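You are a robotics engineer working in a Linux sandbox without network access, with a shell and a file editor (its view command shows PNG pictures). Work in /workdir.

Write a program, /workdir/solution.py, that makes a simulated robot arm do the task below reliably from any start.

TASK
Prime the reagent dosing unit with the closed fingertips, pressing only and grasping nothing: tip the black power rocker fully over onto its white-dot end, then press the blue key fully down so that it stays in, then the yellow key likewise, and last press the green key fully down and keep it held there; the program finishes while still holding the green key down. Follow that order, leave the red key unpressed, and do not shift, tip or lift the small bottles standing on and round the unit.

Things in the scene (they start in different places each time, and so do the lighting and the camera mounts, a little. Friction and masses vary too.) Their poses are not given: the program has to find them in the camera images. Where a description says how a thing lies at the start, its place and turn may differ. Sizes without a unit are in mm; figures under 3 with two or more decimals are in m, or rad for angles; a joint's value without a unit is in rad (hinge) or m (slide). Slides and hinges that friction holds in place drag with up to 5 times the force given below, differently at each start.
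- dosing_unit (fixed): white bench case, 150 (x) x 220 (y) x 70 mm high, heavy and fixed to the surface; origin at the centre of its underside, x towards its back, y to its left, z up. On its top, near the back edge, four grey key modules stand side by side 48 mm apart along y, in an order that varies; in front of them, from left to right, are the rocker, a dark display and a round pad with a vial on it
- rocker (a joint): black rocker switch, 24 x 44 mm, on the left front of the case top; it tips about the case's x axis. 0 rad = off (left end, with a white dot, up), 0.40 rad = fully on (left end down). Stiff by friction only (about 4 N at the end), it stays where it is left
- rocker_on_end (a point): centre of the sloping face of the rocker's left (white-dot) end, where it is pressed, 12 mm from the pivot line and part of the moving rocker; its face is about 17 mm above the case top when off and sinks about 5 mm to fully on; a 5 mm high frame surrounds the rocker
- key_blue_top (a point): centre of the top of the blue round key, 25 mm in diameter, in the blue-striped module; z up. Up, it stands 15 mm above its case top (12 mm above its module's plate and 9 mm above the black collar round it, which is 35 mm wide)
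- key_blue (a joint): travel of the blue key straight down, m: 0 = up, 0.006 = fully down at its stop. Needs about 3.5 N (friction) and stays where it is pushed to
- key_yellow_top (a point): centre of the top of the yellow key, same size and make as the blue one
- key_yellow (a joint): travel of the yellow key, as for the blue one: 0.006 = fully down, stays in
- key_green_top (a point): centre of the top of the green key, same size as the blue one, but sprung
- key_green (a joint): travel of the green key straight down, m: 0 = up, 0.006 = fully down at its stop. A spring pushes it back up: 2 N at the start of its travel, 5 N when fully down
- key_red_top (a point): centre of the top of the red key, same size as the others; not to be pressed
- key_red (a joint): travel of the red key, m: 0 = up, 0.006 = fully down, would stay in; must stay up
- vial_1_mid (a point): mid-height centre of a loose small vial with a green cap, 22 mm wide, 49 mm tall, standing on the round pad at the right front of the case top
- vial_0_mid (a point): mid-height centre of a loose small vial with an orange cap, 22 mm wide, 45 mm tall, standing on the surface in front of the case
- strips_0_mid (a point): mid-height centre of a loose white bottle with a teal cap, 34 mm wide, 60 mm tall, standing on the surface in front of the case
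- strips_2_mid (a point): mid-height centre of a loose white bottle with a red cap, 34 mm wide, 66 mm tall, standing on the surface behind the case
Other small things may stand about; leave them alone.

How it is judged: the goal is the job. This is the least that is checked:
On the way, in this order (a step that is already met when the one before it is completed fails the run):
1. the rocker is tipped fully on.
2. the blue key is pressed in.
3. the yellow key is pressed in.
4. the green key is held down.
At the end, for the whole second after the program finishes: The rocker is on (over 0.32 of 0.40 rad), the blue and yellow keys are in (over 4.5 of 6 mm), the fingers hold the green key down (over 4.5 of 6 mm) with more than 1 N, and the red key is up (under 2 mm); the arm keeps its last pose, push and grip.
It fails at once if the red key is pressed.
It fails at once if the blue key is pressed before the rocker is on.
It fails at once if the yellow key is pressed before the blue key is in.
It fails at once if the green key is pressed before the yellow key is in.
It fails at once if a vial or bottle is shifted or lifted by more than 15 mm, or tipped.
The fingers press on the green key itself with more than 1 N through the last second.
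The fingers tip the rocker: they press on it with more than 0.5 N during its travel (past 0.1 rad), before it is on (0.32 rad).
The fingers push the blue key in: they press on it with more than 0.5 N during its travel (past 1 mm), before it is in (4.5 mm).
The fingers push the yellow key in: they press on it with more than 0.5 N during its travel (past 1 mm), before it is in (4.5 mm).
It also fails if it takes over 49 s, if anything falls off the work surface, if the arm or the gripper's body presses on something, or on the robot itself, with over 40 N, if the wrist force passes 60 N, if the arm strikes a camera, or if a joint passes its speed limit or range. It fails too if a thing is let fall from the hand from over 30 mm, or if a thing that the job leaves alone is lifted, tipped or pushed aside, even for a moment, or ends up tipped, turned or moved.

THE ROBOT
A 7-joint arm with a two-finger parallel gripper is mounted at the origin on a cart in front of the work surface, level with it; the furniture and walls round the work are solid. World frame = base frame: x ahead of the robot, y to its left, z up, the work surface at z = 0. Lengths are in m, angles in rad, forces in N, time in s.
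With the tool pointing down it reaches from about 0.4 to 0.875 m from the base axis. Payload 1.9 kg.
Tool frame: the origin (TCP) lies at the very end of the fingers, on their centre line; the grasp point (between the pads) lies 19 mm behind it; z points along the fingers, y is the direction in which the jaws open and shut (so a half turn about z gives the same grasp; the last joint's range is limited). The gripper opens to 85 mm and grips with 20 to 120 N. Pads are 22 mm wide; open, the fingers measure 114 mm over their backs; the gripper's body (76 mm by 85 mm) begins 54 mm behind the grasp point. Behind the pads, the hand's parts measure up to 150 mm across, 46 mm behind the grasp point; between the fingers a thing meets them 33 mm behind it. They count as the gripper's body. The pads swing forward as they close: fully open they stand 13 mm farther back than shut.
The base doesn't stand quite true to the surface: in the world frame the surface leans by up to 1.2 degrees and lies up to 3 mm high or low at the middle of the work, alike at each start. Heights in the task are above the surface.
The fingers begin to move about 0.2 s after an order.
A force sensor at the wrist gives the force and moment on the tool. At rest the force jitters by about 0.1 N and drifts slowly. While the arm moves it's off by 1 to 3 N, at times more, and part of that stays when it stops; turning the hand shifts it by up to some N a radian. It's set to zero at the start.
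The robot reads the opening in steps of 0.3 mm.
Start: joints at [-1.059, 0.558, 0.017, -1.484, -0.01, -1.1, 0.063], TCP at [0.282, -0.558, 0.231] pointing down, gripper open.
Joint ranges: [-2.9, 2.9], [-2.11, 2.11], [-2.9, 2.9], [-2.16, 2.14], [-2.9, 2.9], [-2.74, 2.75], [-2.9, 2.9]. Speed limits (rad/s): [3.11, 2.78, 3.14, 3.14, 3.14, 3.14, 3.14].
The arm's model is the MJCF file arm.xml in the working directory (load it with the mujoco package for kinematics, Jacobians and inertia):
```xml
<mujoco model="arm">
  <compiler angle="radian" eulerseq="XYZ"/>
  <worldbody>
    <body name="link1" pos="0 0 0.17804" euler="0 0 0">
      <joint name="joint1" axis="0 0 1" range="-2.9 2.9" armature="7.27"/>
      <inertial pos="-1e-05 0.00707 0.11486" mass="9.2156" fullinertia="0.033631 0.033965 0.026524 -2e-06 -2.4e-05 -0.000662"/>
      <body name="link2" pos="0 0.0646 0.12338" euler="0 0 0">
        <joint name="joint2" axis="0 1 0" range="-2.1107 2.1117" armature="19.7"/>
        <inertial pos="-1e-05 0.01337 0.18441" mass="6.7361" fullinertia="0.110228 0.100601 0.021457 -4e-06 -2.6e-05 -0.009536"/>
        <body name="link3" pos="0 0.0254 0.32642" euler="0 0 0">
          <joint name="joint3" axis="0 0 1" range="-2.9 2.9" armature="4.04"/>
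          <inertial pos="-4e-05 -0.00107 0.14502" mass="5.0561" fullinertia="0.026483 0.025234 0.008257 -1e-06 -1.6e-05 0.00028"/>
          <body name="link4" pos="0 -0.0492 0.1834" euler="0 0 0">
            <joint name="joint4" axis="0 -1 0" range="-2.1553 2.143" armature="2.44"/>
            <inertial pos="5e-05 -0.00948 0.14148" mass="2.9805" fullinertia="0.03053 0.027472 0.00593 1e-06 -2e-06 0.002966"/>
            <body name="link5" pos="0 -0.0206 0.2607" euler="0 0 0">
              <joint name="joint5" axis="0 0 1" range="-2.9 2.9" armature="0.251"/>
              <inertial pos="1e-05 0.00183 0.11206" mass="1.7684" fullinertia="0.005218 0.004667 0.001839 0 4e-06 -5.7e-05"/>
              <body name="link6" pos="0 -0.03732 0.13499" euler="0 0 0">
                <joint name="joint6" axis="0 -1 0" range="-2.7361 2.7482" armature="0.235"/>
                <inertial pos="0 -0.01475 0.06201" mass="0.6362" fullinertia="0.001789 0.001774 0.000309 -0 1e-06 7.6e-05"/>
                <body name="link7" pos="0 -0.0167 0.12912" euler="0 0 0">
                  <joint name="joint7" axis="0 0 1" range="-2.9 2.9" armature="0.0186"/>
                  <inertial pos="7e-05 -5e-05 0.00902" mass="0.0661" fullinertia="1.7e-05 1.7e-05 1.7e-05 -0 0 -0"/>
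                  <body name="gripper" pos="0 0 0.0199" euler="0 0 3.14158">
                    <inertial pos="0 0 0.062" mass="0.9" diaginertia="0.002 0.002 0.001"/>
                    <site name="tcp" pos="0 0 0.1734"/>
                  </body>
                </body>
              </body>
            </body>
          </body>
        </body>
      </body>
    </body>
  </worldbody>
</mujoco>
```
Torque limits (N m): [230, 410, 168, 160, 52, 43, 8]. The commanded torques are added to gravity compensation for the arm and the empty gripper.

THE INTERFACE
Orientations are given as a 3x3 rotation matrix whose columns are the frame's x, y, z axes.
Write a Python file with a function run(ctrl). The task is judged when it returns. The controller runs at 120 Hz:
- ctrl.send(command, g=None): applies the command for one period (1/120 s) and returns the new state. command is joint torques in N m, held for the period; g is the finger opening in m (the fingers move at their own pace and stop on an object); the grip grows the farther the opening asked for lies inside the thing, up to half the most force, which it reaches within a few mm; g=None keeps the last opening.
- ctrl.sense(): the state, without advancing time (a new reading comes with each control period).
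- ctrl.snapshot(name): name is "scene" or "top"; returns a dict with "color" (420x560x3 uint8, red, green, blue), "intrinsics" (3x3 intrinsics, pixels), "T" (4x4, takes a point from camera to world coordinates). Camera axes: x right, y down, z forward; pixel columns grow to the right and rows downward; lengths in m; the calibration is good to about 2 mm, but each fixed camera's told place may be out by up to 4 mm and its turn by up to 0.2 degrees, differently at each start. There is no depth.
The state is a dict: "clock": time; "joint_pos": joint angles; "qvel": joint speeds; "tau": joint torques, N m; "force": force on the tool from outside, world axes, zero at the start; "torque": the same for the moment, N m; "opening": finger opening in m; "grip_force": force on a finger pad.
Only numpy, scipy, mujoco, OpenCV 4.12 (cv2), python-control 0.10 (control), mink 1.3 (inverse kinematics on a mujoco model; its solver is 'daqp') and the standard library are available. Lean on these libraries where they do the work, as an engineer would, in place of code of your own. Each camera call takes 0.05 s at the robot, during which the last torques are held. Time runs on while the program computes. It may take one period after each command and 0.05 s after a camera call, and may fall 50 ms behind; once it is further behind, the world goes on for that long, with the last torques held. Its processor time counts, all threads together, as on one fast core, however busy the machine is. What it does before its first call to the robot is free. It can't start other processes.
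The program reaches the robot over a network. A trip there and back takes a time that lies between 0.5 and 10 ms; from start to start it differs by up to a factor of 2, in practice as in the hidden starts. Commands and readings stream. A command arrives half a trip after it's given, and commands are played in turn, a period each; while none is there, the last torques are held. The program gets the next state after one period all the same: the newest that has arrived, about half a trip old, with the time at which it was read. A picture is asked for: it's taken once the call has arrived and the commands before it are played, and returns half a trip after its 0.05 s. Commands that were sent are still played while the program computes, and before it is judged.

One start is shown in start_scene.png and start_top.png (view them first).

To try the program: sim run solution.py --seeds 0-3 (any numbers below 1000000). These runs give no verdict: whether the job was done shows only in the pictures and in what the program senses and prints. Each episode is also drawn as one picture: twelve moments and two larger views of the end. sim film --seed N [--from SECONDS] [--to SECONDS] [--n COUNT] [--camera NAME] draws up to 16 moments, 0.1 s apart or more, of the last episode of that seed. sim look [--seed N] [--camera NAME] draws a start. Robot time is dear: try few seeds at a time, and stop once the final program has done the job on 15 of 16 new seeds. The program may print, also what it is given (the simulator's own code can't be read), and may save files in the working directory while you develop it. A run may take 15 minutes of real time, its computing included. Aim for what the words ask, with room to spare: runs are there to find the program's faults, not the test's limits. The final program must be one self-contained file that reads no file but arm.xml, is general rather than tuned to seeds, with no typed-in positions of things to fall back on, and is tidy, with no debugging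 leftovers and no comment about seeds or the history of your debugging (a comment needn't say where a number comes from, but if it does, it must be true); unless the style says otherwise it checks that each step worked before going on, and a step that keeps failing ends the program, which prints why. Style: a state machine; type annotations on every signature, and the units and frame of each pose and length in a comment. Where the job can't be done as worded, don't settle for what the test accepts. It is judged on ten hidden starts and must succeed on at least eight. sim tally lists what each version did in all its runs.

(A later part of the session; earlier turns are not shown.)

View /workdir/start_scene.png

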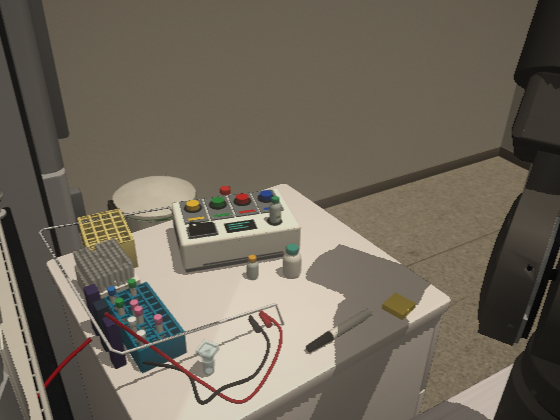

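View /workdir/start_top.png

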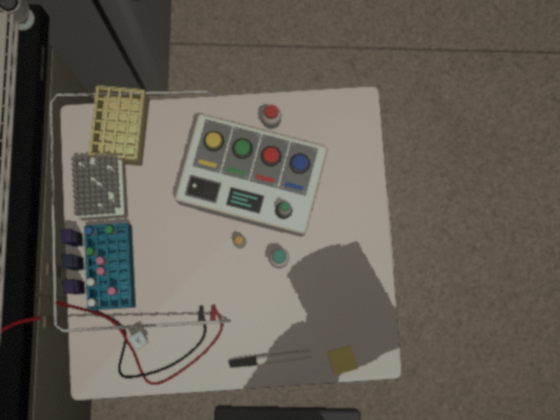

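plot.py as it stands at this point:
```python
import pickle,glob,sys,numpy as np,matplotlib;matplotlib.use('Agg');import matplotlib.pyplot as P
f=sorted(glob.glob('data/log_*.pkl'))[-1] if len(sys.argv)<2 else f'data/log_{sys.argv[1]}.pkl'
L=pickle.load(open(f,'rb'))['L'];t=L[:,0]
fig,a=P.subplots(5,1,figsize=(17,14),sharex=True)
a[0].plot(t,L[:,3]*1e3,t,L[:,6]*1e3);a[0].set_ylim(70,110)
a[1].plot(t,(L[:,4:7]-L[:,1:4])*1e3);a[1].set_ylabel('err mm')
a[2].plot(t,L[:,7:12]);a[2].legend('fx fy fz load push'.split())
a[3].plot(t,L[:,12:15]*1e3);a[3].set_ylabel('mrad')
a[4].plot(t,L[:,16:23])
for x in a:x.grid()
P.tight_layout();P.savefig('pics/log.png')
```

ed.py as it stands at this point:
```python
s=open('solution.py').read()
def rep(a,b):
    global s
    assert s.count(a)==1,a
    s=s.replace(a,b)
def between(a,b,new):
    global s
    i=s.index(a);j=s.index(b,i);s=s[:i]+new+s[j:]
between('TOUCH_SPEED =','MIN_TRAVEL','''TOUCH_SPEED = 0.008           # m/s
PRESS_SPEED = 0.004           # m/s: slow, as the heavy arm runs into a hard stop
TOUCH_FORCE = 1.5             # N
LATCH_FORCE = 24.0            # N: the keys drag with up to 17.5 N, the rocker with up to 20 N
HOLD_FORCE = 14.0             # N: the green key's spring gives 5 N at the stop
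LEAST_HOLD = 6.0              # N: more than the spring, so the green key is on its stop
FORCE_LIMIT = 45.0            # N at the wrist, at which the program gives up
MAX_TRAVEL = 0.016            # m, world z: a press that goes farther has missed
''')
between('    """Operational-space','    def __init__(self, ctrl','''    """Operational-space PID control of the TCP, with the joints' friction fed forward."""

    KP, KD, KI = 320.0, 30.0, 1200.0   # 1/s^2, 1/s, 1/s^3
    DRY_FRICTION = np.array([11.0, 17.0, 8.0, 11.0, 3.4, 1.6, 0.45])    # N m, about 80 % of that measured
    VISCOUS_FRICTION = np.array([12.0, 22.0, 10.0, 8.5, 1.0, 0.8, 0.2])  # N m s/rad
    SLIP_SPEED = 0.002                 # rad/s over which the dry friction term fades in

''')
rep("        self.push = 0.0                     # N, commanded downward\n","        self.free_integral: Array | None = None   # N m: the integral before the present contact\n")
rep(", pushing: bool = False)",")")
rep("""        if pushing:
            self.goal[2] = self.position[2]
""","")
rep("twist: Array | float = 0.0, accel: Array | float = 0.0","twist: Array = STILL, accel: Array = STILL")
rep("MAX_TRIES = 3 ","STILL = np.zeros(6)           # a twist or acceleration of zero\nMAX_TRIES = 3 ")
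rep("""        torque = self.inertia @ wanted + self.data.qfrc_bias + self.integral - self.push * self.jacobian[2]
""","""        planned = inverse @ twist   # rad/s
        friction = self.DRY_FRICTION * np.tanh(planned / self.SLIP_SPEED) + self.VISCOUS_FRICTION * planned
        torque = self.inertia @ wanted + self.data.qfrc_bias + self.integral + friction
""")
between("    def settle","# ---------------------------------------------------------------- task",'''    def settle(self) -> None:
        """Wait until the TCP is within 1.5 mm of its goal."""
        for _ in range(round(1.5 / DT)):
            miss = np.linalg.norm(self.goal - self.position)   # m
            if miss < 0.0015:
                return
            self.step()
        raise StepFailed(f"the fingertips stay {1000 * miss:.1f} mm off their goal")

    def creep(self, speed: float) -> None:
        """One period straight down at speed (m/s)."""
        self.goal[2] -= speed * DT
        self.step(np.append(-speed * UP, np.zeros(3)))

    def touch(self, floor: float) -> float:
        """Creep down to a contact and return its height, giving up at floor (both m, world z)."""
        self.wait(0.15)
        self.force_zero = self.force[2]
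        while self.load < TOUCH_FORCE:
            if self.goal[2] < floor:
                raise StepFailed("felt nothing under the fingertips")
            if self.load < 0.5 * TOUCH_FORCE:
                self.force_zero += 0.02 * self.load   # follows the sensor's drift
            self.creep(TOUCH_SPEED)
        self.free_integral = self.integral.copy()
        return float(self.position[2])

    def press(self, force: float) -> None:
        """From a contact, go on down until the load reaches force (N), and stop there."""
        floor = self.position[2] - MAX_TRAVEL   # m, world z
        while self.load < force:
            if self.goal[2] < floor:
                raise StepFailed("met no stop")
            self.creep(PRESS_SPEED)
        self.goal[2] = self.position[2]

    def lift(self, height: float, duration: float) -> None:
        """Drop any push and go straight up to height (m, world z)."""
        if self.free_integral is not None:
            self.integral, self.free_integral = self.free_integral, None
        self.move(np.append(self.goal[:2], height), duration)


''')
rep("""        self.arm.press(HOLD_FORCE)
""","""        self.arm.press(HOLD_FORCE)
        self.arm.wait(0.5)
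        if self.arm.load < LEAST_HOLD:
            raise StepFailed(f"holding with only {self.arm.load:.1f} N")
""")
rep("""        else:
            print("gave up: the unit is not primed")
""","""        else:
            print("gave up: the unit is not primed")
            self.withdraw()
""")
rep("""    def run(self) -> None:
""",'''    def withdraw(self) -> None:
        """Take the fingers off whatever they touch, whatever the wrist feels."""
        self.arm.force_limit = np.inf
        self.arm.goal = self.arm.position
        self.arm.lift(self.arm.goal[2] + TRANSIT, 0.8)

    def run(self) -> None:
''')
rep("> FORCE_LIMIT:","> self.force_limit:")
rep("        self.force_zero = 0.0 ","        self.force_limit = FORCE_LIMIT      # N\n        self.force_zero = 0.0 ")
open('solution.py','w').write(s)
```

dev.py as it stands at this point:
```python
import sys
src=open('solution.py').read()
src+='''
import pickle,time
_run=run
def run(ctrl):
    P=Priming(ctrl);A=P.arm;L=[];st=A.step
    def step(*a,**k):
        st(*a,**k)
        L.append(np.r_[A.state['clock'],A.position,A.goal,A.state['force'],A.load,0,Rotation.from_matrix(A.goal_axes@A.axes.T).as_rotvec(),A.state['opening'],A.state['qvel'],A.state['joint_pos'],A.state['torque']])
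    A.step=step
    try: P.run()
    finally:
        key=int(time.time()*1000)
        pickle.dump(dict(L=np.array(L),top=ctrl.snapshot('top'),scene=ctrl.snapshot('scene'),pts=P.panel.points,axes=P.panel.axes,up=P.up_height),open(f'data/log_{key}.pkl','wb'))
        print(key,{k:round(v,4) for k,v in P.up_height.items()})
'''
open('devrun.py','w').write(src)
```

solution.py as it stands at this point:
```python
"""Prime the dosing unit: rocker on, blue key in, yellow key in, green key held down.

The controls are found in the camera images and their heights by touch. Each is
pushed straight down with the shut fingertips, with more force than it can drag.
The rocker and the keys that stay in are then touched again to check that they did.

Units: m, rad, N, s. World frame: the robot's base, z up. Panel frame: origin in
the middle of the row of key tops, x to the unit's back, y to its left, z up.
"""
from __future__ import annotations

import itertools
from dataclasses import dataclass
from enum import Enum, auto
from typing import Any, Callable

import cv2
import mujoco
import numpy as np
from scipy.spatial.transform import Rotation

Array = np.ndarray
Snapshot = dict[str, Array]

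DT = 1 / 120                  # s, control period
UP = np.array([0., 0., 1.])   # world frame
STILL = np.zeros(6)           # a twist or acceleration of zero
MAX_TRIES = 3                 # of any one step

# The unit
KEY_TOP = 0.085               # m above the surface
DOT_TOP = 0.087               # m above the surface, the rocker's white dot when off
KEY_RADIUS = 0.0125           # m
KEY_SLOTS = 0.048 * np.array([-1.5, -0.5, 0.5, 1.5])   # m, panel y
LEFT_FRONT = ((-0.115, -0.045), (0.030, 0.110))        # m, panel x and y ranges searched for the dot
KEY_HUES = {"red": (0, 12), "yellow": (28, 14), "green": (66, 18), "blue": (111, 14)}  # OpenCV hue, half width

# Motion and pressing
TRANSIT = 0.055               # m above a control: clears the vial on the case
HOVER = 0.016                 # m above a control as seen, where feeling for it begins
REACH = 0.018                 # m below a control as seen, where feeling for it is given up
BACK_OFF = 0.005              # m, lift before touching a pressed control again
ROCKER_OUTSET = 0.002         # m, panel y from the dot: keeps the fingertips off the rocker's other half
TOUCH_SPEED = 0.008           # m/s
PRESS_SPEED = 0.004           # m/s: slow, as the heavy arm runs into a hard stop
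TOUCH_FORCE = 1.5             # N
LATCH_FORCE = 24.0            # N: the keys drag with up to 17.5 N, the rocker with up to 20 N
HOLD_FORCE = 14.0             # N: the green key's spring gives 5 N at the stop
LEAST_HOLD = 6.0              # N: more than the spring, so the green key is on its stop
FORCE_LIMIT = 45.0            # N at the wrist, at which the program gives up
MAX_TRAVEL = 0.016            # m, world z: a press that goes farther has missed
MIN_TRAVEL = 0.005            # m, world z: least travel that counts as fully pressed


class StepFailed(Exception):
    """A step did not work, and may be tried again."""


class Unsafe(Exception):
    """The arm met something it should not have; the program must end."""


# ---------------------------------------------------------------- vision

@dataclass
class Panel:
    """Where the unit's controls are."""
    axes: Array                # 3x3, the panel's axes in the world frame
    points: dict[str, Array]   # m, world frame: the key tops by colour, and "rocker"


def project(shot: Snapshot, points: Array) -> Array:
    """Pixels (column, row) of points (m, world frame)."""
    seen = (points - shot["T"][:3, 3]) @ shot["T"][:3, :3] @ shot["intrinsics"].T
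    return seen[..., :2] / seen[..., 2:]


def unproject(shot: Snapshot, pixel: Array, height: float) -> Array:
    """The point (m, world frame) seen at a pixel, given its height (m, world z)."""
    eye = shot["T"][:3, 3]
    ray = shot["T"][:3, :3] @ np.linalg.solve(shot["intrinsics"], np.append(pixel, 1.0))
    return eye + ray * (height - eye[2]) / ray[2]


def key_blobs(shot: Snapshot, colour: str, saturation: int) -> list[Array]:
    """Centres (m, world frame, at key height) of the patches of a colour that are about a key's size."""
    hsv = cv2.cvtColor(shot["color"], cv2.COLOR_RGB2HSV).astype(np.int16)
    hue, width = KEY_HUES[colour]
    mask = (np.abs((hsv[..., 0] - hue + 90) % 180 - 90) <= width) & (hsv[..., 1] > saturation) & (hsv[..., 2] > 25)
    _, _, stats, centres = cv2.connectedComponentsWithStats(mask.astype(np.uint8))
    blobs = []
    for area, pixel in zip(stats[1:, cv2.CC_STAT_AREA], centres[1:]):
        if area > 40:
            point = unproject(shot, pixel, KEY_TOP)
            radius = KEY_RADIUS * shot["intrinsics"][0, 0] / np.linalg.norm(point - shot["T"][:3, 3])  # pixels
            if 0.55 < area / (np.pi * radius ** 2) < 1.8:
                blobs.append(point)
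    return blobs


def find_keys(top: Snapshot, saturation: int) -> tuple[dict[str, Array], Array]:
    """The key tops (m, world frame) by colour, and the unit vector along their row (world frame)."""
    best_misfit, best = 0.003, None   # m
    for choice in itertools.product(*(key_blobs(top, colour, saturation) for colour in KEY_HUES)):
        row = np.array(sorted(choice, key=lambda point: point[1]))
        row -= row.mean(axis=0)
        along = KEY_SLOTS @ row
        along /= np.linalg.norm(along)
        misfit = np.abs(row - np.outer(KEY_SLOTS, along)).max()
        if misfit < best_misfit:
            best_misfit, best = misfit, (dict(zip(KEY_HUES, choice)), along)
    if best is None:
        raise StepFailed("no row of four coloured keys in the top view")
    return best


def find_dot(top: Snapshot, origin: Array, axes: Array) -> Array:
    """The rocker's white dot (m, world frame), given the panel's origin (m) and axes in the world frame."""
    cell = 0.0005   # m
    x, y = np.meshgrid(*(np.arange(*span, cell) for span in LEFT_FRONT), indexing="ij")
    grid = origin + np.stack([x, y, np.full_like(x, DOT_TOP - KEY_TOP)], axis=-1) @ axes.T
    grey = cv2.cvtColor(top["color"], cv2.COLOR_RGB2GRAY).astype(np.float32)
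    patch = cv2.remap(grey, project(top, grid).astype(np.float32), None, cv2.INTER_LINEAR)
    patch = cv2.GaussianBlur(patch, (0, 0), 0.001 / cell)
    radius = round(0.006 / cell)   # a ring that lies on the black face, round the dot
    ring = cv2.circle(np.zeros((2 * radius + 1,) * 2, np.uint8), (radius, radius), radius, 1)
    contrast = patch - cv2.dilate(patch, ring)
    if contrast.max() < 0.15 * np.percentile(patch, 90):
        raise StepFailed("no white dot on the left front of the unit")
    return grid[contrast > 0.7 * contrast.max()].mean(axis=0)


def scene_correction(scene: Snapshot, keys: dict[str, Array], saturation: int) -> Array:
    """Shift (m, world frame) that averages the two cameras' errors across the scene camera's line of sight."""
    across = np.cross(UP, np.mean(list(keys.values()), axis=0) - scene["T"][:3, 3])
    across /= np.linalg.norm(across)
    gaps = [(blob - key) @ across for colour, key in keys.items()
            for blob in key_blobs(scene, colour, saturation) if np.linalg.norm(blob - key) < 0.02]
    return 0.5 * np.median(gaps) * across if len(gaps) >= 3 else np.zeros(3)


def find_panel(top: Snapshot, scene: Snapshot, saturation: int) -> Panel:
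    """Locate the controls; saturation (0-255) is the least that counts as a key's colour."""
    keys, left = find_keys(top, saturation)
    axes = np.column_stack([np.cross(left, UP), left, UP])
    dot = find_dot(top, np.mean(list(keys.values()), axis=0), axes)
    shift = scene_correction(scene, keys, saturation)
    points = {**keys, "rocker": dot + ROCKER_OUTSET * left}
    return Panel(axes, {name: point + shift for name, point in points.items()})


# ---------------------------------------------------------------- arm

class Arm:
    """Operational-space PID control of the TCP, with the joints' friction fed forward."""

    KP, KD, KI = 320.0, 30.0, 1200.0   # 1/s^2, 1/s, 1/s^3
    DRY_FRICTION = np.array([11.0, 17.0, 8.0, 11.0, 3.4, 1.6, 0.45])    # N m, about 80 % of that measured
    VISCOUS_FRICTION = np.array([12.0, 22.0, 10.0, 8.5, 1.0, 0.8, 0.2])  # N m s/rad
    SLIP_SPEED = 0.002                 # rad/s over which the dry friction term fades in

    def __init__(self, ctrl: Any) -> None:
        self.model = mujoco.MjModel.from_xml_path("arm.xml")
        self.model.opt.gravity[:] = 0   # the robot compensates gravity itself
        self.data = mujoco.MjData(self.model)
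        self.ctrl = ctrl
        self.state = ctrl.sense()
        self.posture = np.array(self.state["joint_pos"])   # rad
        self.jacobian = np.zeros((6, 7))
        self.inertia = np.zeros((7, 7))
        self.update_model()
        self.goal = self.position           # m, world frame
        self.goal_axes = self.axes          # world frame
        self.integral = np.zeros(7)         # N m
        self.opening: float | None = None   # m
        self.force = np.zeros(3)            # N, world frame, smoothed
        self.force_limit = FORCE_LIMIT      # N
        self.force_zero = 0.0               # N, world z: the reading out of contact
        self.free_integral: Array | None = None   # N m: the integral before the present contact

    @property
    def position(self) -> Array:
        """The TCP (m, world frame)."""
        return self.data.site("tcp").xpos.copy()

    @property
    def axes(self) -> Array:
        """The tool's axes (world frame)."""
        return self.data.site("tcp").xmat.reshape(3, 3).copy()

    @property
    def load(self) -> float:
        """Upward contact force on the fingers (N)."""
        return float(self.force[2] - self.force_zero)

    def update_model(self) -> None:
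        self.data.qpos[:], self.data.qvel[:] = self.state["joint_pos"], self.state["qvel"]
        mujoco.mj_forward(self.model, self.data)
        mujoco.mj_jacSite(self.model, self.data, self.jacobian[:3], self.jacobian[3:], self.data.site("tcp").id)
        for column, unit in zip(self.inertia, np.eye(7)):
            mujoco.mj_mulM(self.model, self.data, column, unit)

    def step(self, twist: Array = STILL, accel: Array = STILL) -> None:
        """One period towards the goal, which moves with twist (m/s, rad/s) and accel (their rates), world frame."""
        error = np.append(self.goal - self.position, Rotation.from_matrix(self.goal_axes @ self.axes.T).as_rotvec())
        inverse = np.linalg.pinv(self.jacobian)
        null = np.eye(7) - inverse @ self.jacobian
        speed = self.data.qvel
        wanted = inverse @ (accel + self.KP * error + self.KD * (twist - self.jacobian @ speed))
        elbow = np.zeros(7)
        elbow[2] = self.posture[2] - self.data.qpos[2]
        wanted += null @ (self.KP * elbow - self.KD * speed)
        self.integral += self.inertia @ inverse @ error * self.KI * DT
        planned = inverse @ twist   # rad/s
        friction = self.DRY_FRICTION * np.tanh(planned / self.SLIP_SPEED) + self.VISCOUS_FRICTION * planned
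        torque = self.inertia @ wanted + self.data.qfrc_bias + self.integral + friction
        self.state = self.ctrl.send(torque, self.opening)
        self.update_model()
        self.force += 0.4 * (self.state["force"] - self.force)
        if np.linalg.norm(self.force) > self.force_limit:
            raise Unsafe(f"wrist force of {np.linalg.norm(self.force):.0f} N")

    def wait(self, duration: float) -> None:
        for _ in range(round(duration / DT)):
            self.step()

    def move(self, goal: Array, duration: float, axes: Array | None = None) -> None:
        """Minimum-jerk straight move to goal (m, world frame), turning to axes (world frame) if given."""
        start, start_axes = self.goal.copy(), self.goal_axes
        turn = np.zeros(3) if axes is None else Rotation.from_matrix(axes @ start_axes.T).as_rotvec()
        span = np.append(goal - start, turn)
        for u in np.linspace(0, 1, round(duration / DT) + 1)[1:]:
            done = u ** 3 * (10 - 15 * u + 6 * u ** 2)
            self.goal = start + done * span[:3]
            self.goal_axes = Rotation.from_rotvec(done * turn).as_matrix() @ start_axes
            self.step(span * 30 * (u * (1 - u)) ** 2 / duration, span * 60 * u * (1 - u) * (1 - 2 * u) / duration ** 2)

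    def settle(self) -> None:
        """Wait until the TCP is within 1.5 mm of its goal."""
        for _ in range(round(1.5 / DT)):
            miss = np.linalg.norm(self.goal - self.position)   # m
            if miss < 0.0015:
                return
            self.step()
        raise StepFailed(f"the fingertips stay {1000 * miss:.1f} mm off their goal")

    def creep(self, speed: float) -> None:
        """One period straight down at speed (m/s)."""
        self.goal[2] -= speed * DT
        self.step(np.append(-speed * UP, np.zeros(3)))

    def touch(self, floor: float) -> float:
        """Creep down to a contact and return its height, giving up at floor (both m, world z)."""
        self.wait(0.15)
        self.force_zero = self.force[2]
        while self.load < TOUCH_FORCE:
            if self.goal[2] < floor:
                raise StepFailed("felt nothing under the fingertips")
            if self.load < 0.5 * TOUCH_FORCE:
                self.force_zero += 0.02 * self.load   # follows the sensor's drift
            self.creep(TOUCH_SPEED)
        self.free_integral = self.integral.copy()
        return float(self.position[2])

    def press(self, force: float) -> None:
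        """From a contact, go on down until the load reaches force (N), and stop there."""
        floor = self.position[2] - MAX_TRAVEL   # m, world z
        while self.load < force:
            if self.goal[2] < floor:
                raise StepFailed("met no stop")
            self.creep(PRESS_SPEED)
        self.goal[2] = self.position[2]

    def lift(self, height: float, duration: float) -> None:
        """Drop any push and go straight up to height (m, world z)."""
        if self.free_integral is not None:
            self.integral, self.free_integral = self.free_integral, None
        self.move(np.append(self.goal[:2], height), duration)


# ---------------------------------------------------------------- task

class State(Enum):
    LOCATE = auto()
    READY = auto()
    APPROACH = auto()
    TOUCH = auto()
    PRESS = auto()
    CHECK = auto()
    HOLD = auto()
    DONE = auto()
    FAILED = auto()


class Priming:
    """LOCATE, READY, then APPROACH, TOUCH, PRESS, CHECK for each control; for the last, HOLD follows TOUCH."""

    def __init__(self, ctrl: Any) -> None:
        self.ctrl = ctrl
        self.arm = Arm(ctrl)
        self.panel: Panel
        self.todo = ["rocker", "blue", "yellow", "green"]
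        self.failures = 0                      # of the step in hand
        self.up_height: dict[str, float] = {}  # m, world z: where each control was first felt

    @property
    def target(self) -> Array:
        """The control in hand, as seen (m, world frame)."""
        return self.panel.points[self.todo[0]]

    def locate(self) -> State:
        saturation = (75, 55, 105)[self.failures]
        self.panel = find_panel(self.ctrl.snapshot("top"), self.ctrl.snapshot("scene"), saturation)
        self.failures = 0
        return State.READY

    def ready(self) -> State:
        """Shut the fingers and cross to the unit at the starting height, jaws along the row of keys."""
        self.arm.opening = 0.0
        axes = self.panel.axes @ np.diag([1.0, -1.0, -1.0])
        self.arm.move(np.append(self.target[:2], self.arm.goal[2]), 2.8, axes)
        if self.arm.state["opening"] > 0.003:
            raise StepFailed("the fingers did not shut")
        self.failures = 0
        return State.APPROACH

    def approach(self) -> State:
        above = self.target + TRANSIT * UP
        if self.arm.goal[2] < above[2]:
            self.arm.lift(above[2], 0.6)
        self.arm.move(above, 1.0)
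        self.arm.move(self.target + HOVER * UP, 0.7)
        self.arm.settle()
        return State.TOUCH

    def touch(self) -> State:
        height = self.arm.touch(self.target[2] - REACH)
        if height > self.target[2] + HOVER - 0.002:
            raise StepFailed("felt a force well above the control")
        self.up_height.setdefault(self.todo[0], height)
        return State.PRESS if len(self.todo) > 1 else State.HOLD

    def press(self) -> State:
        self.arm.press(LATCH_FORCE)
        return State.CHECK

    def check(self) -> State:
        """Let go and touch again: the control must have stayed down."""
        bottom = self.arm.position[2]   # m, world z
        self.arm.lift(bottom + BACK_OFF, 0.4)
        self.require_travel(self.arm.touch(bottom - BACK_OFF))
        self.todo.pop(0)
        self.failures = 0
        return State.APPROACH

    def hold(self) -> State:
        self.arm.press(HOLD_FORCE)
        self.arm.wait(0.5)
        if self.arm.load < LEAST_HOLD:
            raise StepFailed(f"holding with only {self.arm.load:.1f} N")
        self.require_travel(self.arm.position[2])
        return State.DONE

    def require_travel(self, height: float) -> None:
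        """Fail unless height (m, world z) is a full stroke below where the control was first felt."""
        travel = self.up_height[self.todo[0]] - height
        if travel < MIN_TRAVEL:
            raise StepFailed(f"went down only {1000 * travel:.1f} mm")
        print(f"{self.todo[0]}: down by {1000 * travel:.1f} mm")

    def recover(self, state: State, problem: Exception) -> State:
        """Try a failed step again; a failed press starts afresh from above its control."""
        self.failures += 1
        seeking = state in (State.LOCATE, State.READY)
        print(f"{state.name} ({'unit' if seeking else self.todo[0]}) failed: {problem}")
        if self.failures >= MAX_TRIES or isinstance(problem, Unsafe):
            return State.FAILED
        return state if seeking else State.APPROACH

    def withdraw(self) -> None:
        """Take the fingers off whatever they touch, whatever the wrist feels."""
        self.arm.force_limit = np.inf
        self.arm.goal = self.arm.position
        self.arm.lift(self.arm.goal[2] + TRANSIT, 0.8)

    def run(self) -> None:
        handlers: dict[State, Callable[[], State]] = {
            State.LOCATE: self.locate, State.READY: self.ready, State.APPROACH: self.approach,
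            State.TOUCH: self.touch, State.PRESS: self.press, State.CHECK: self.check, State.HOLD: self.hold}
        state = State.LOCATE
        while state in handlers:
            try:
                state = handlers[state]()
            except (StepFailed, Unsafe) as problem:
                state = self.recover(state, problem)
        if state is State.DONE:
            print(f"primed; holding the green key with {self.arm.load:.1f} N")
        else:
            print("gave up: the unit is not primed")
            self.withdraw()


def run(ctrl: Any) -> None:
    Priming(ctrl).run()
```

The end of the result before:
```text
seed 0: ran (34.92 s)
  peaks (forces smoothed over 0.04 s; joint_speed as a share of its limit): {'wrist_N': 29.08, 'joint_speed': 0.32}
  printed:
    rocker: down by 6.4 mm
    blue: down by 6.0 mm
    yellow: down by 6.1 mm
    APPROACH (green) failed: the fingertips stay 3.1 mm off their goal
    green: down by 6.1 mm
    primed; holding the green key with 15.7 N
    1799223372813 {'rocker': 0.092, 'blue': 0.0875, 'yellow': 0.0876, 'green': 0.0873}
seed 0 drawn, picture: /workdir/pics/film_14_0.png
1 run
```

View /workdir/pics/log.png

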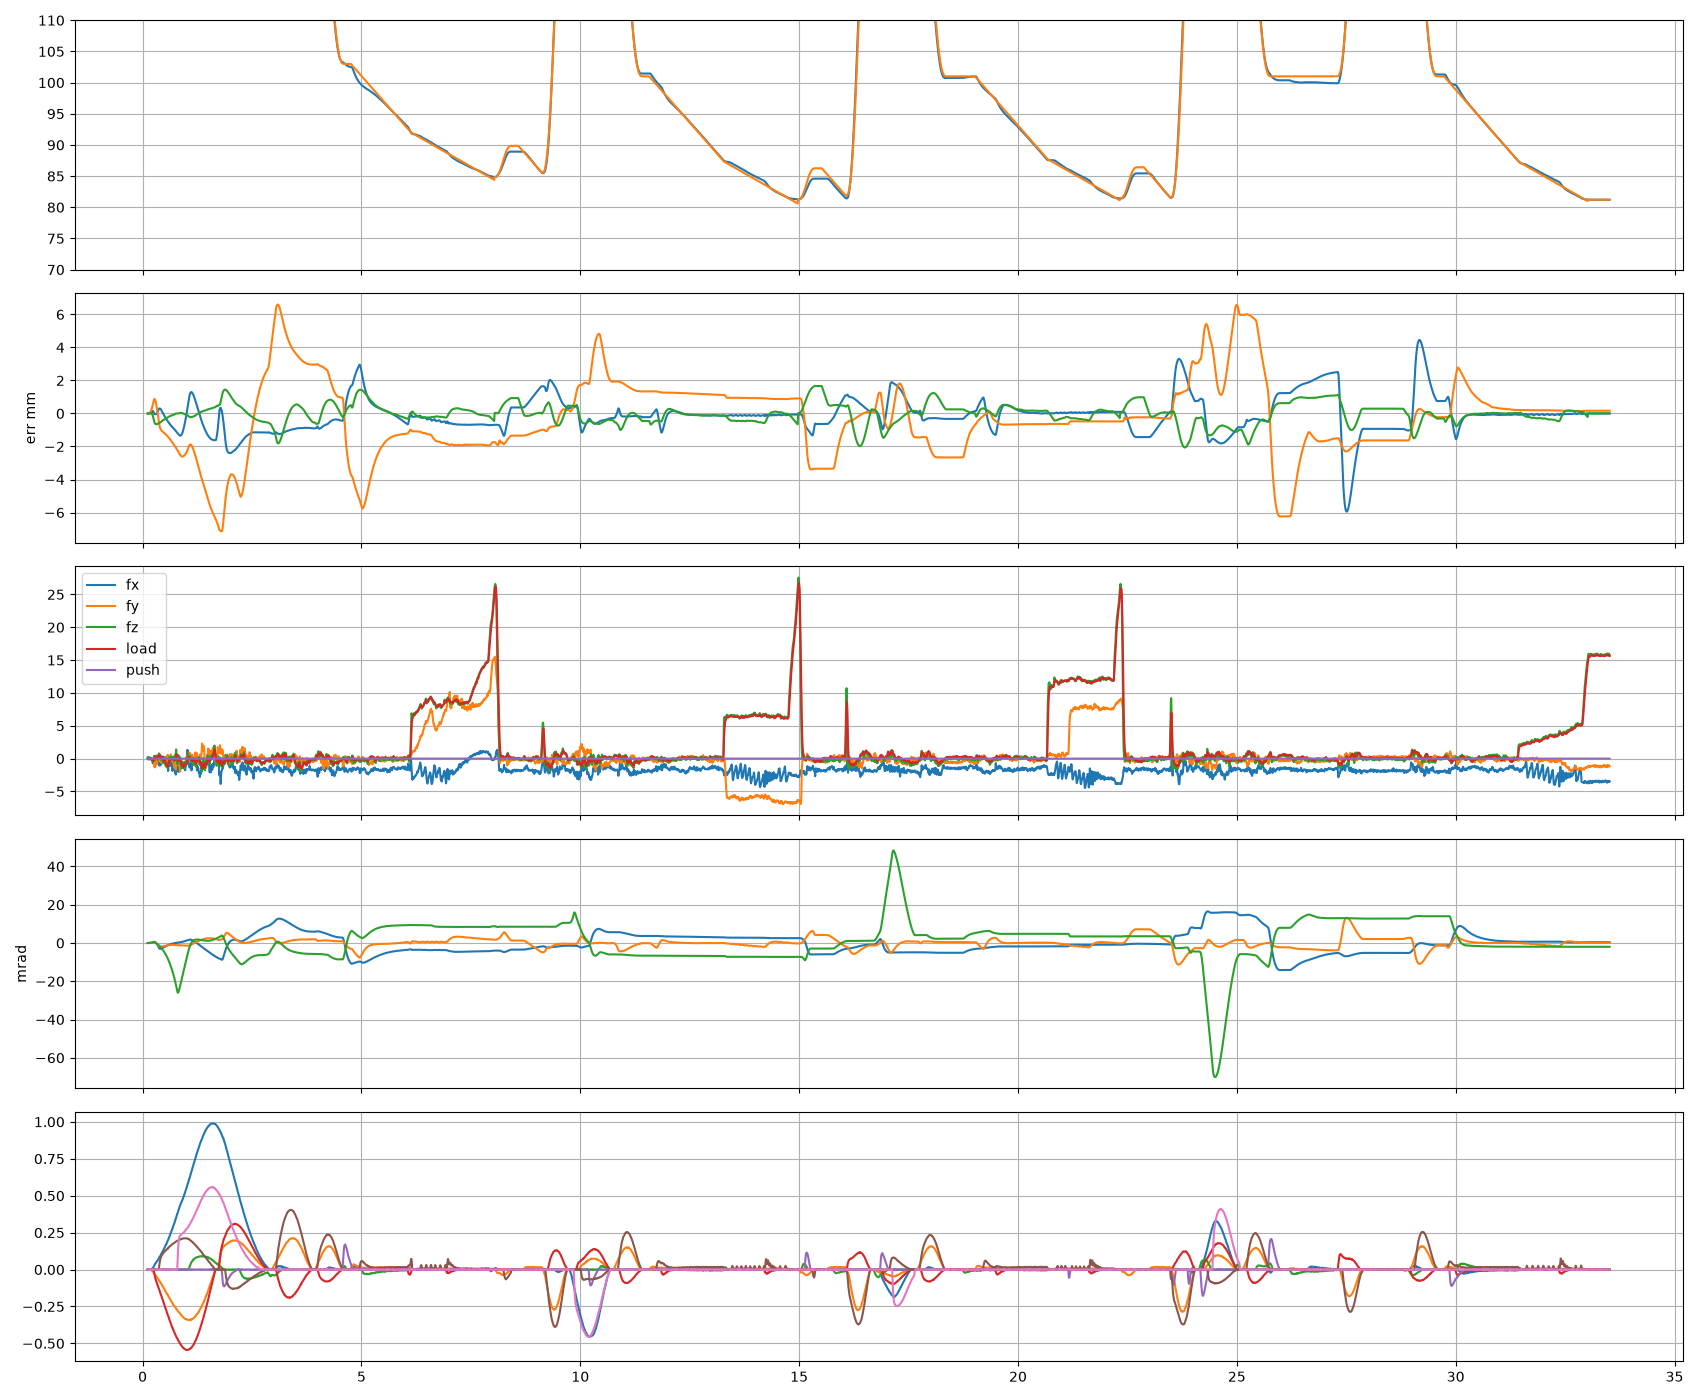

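```bash
cd /workdir; cat > ed2.py <<'E'
exec(open('ed.py').read().split("between('TOUCH_SPEED")[0])
between('# Motion and pressing','class StepFailed','''# Motion and pressing
TRANSIT = 0.055               # m above a control: clears the vial on the case
HOVER = 0.015                 # m above a control as seen, where feeling for it begins
REACH = 0.018                 # m below a control as seen, where feeling for it is given up
BACK_OFF = 0.005              # m, lift before touching a pressed control again
MAX_TRAVEL = 0.016            # m, world z: a press that goes farther has missed
TOUCH_SPEED = 0.008           # m/s
PRESS_SPEED = 0.004           # m/s: slow, as the heavy arm runs into a hard stop
TOUCH_FORCE = 1.5             # N
KEY_FORCE = 24.0              # N: the keys drag with up to 17.5 N
ROCKER_FORCE = 28.0           # N: the rocker drags with up to 20 N
HOLD_FORCE = 14.0             # N: the green key's spring gives 5 N at the stop
LEAST_HOLD = 6.0              # N: more than the spring, so the green key is on its stop
FORCE_LIMIT = 48.0            # N at the wrist, at which the program gives up
KEY_STROKE = 0.0052           # m, world z: least travel that counts as fully pressed
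ROCKER_STROKE = 0.0065        # m, world z: the same for the rocker's outer edge

# The rocker's face tips past level, which would move a level fingertip's contact towards
# the pivot. So the hand leans to the left and rides on the rocker's outer edge.
ROCKER_LEAN = 0.25            # rad about panel -x
ROCKER_OFFSET = np.array([0.0, 0.0045, 0.002])   # m, panel frame: from the dot to just inside that edge
ROCKER_DRIFT = 0.25           # m along panel y per m down: the edge swings outward as it sinks


''')
between('@dataclass\nclass Panel','def project','''@dataclass
class Panel:
    """Where the unit's controls are."""
    axes: Array              # 3x3, the panel's axes in the world frame
    keys: dict[str, Array]   # m, world frame: the key tops by colour
    dot: Array               # m, world frame: the rocker's white dot


''')
between('    points = {**keys','# ---------------------------------------------------------------- arm','''    return Panel(axes, {colour: key + shift for colour, key in keys.items()}, dot + shift)


''')
between('    """Operational-space','    KP, KD','''    """Operational-space PID control of the TCP, with the joints' friction fed forward.

    Joints 3 and 5 hardly have to move and would hunt on their friction, so they only follow
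    set points of their own: joint 3 stays put and joint 5 gives the planned sideways lean.
    The other five joints correct the TCP's errors.
    """

    PLANNING = np.array([1, 1, 0, 1, 1, 1, 1])     # joints that carry out the planned motion
    CORRECTING = np.array([1, 1, 0, 1, 0, 1, 1])   # joints that correct errors
    WEIGHTS = np.array([1, 1, 1, 0.01, 0.01, 0.01])   # 1 and m/rad: position comes before turn
''')
rep("SLIP_SPEED = 0.002                 # rad/s over which the dry friction term fades in","SLIP_SPEED = np.where(CORRECTING, 0.002, 0.05)   # rad/s over which the dry friction term fades in")
rep('self.posture = np.array(self.state["joint_pos"])   # rad','self.posture = np.array(self.state["joint_pos"])   # rad, set points (used for joints 3 and 5)')
between("        inverse = np.linalg.pinv","        friction = ",'''        planner, corrector = self.inverse(self.PLANNING), self.inverse(self.CORRECTING)
        planned, speed = planner @ twist, self.data.qvel   # rad/s
        self.posture += planned * DT
        wanted = planner @ accel + corrector @ (self.KP * error + self.KD * (twist - self.jacobian @ speed))
        wanted += (1 - self.CORRECTING) * (self.KP * (self.posture - self.data.qpos) + self.KD * (planned - speed))
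        self.integral += self.CORRECTING * (self.inertia @ corrector @ error) * self.KI * DT
''')
rep("    def step(self",'''    def inverse(self, joints: Array) -> Array:
        """Weighted least-squares inverse of the Jacobian, using only the joints flagged."""
        return np.linalg.pinv(self.WEIGHTS[:, None] * self.jacobian * joints, rcond=1e-9) * self.WEIGHTS

    def step(self''')
between("    def creep","    def touch(self, floor",'''    def creep(self, velocity: Array) -> None:
        """One period at a velocity (m/s, world frame)."""
        self.goal += velocity * DT
        self.step(np.append(velocity, np.zeros(3)))

''')
rep("self.creep(TOUCH_SPEED)","self.creep(-TOUCH_SPEED * UP)")
rep("self.creep(PRESS_SPEED)","self.creep(PRESS_SPEED * direction)")
rep('''press(self, force: float) -> None:
        """From a contact, go on down until''','''press(self, direction: Array, force: float) -> None:
        """From a contact, go on along direction (world frame) until''')
rep("class State(Enum):",'''@dataclass
class Control:
    """One thing to press, and how."""
    name: str
    point: Array                     # m, world frame: where it is pressed, as seen
    tool_axes: Array                 # 3x3, world frame
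    direction: Array                 # world frame, z = -1: the way it gives
    force: float                     # N, at which it is on its stop
    stroke: float                    # m, world z: least travel that counts
    up_height: float | None = None   # m, world z: where it was first felt


def plan_presses(panel: Panel) -> list[Control]:
    """The controls in the order they are pressed, with the jaws along the row of keys, clear of the vial."""
    back, left = panel.axes[:, 0], panel.axes[:, 1]
    down = panel.axes @ np.diag([1.0, -1.0, -1.0])
    leaning = Rotation.from_rotvec(-ROCKER_LEAN * back).as_matrix() @ down
    return [Control("rocker", panel.dot + panel.axes @ ROCKER_OFFSET, leaning,
                    ROCKER_DRIFT * left - UP, ROCKER_FORCE, ROCKER_STROKE),
            Control("blue key", panel.keys["blue"], down, -UP, KEY_FORCE, KEY_STROKE),
            Control("yellow key", panel.keys["yellow"], down, -UP, KEY_FORCE, KEY_STROKE),
            Control("green key", panel.keys["green"], down, -UP, HOLD_FORCE, KEY_STROKE)]


class State(Enum):''')
between("        self.panel: Panel","    def recover",'''        self.todo: list[Control] = []
        self.failures = 0   # of the step in hand

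    @property
    def control(self) -> Control:
        return self.todo[0]

    def locate(self) -> State:
        top, scene = self.ctrl.snapshot("top"), self.ctrl.snapshot("scene")
        self.todo = plan_presses(find_panel(top, scene, SATURATIONS[self.failures]))
        self.failures = 0
        return State.READY

    def ready(self) -> State:
        """Shut the fingers and cross to the unit at the starting height."""
        self.arm.opening = 0.0
        self.arm.move(np.append(self.control.point[:2], self.arm.goal[2]), 2.8, self.control.tool_axes)
        if self.arm.state["opening"] > 0.003:
            raise StepFailed("the fingers did not shut")
        self.failures = 0
        return State.APPROACH

    def approach(self) -> State:
        above = self.control.point + TRANSIT * UP   # m, world frame
        if self.arm.goal[2] < above[2]:
            self.arm.lift(above[2], 0.6)
        self.arm.move(above, 1.1, self.control.tool_axes)
        self.arm.move(self.control.point + HOVER * UP, 0.7)
        self.arm.settle()
        return State.TOUCH

    def touch(self) -> State:
        height = self.arm.touch(self.control.point[2] - REACH)   # m, world z
        if height > self.control.point[2] + HOVER - 0.003:
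            raise StepFailed("felt a force well above the control")
        if self.control.up_height is None:
            self.control.up_height = height
        return State.PRESS

    def press(self) -> State:
        self.arm.press(self.control.direction, self.control.force)
        return State.CHECK if len(self.todo) > 1 else State.HOLD

    def check(self) -> State:
        """Let go and touch again: the control must have stayed down."""
        bottom = self.arm.position[2]   # m, world z
        self.arm.lift(bottom + BACK_OFF, 0.4)
        self.require_stroke(self.arm.touch(bottom - BACK_OFF))
        self.todo.pop(0)
        self.failures = 0
        return State.APPROACH

    def hold(self) -> State:
        """Stand still on the last key: it must be down, with the fingers still bearing on it."""
        self.arm.wait(0.5)
        if self.arm.load < LEAST_HOLD:
            raise StepFailed(f"holding with only {self.arm.load:.1f} N")
        self.require_stroke(self.arm.position[2])
        return State.DONE

    def require_stroke(self, height: float) -> None:
        """Fail unless height (m, world z) is a full stroke below where the control was first felt."""
        travel = self.control.up_height - height   # m
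        if travel < self.control.stroke:
            raise StepFailed(f"went down only {1000 * travel:.1f} mm")
        print(f"{self.control.name}: down by {1000 * travel:.1f} mm")

''')
rep("else self.todo[0]})","else self.control.name})")
rep("for each control; for the last, HOLD follows TOUCH.","for each control; HOLD replaces the last CHECK.")
rep("\n# Motion and pressing","SATURATIONS = (75, 55, 105)   # of 255: the least that counts as a key's colour, one for each try\n\n# Motion and pressing")
open('solution.py','w').write(s)
E
python ed2.py
cat > dev.py <<'E'
src=open('solution.py').read()
src+='''
import pickle,time
def run(ctrl):
    P=Priming(ctrl);A=P.arm;L=[];st=A.step
    def step(*a,**k):
        st(*a,**k)
        L.append(np.r_[A.state['clock'],A.position,A.goal,A.state['force'],A.load,len(P.todo),Rotation.from_matrix(A.goal_axes@A.axes.T).as_rotvec(),A.state['opening'],A.state['qvel'],A.state['joint_pos'],A.state['torque']])
    A.step=step
    try: P.run()
    finally:
        key=int(time.time()*1000)
        pickle.dump(dict(L=np.array(L)),open(f'data/log_{key}.pkl','wb'))
        print(key)
'''
open('devrun.py','w').write(src)
E
python dev.py; sim run devrun.py --seeds 0; python plot.py
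```

View /workdir/pics/log.png

```text
seed 0: ran (30.95 s)
  peaks (forces smoothed over 0.04 s; joint_speed as a share of its limit): {'wrist_N': 31.78, 'joint_speed': 0.37}
  printed:
    rocker: down by 7.8 mm
    blue key: down by 6.0 mm
    yellow key: down by 6.1 mm
    green key: down by 6.1 mm
    primed; holding the green key with 15.4 N
    1799223485932
seed 0 drawn, picture: /workdir/pics/film_15_0.png
1 run
```

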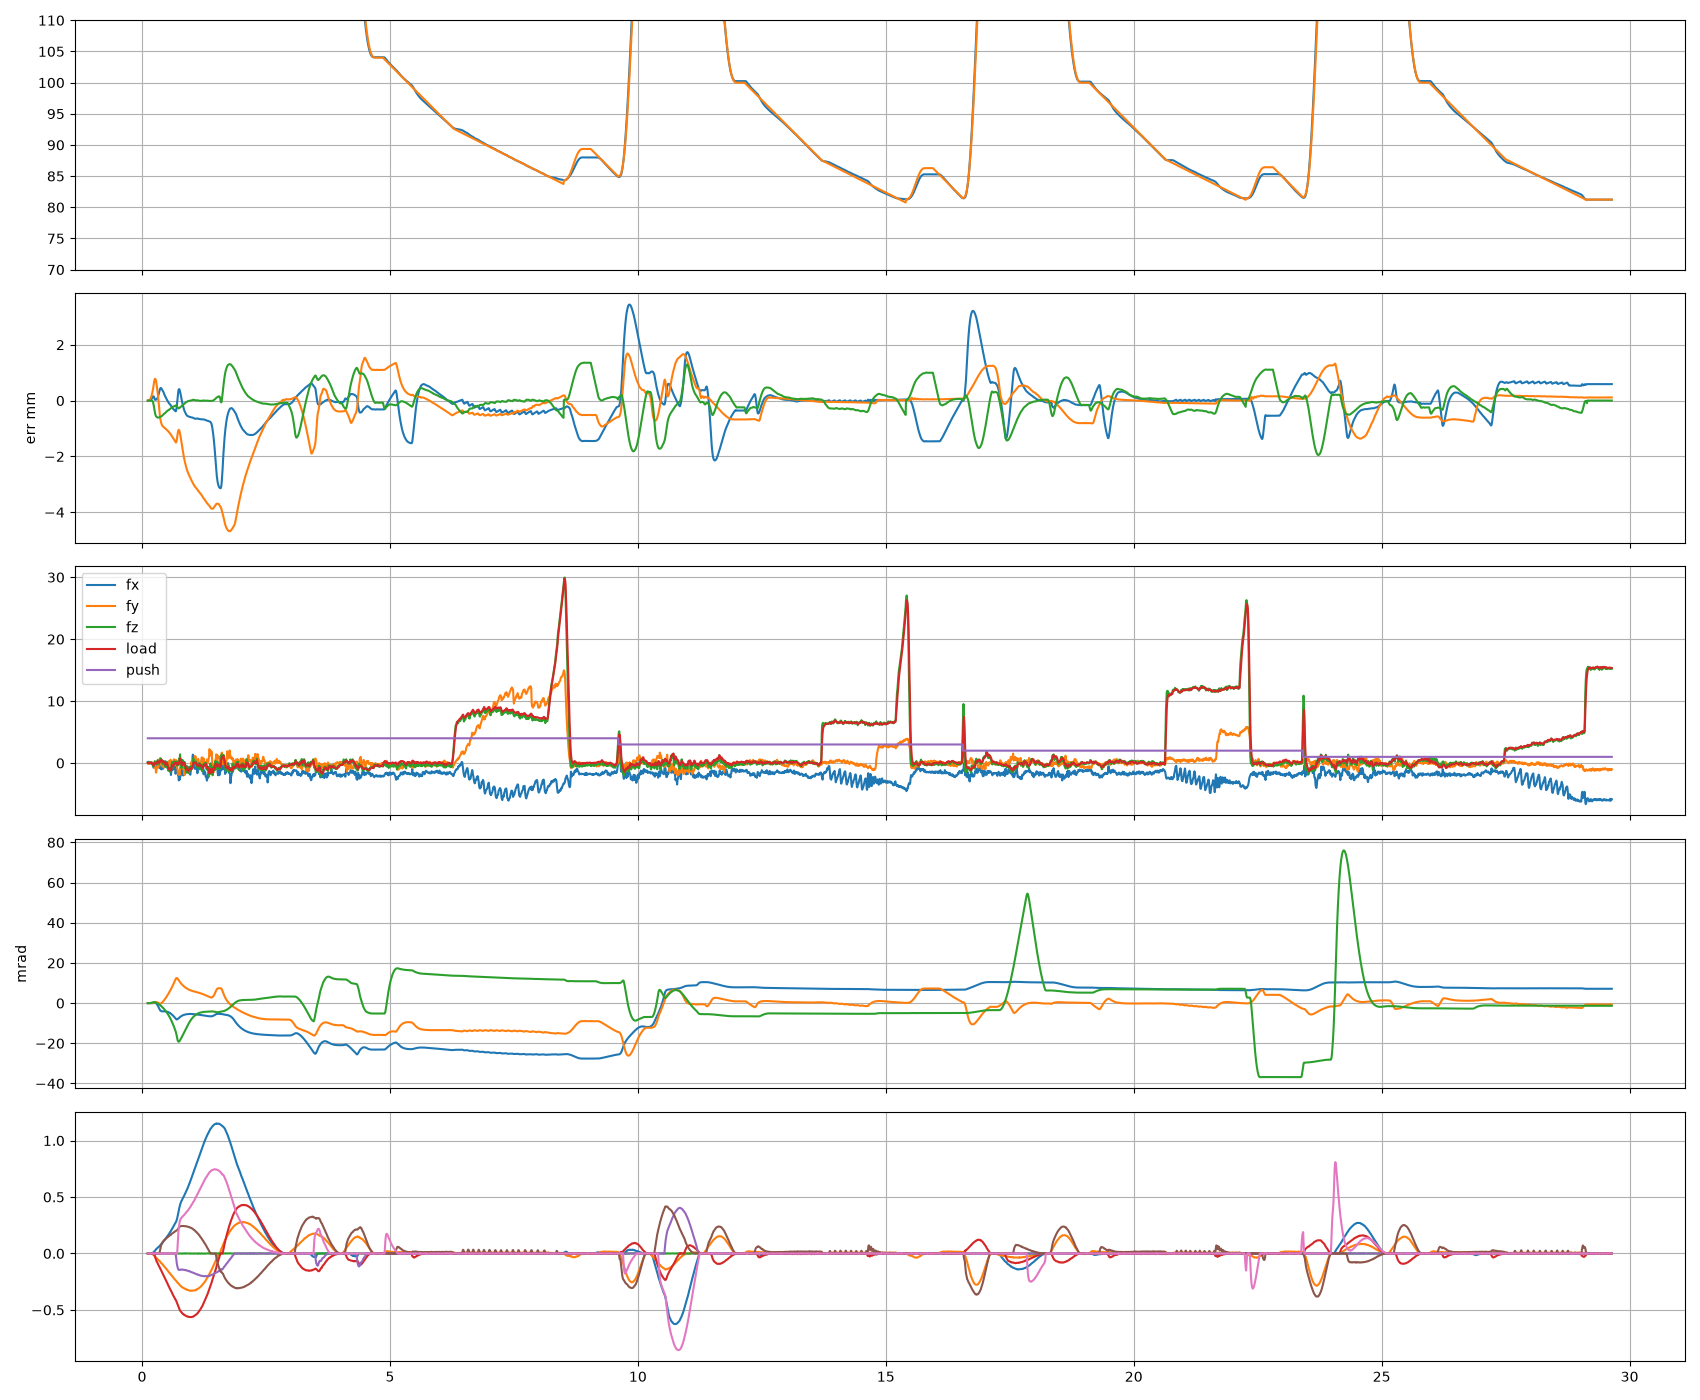

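View /workdir/pics/film_15_0.png

```bash
cd /workdir; sim film --seed 0 --from 6 --to 10.5 --n 4 --camera scene
```

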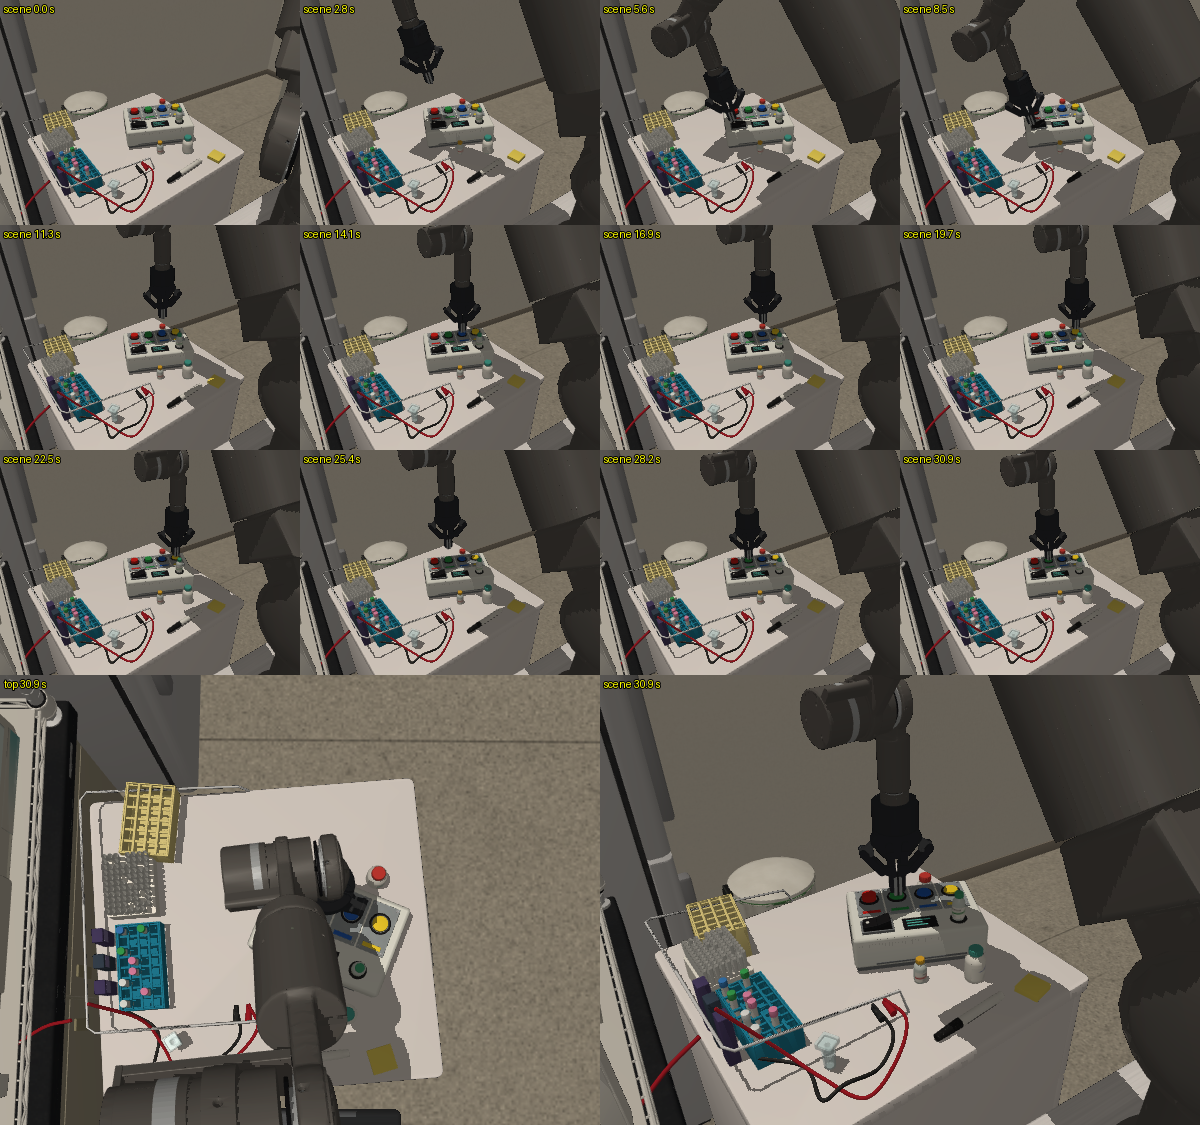

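```text
picture: /workdir/pics/part_0_0.png
```

View /workdir/pics/part_0_0.png

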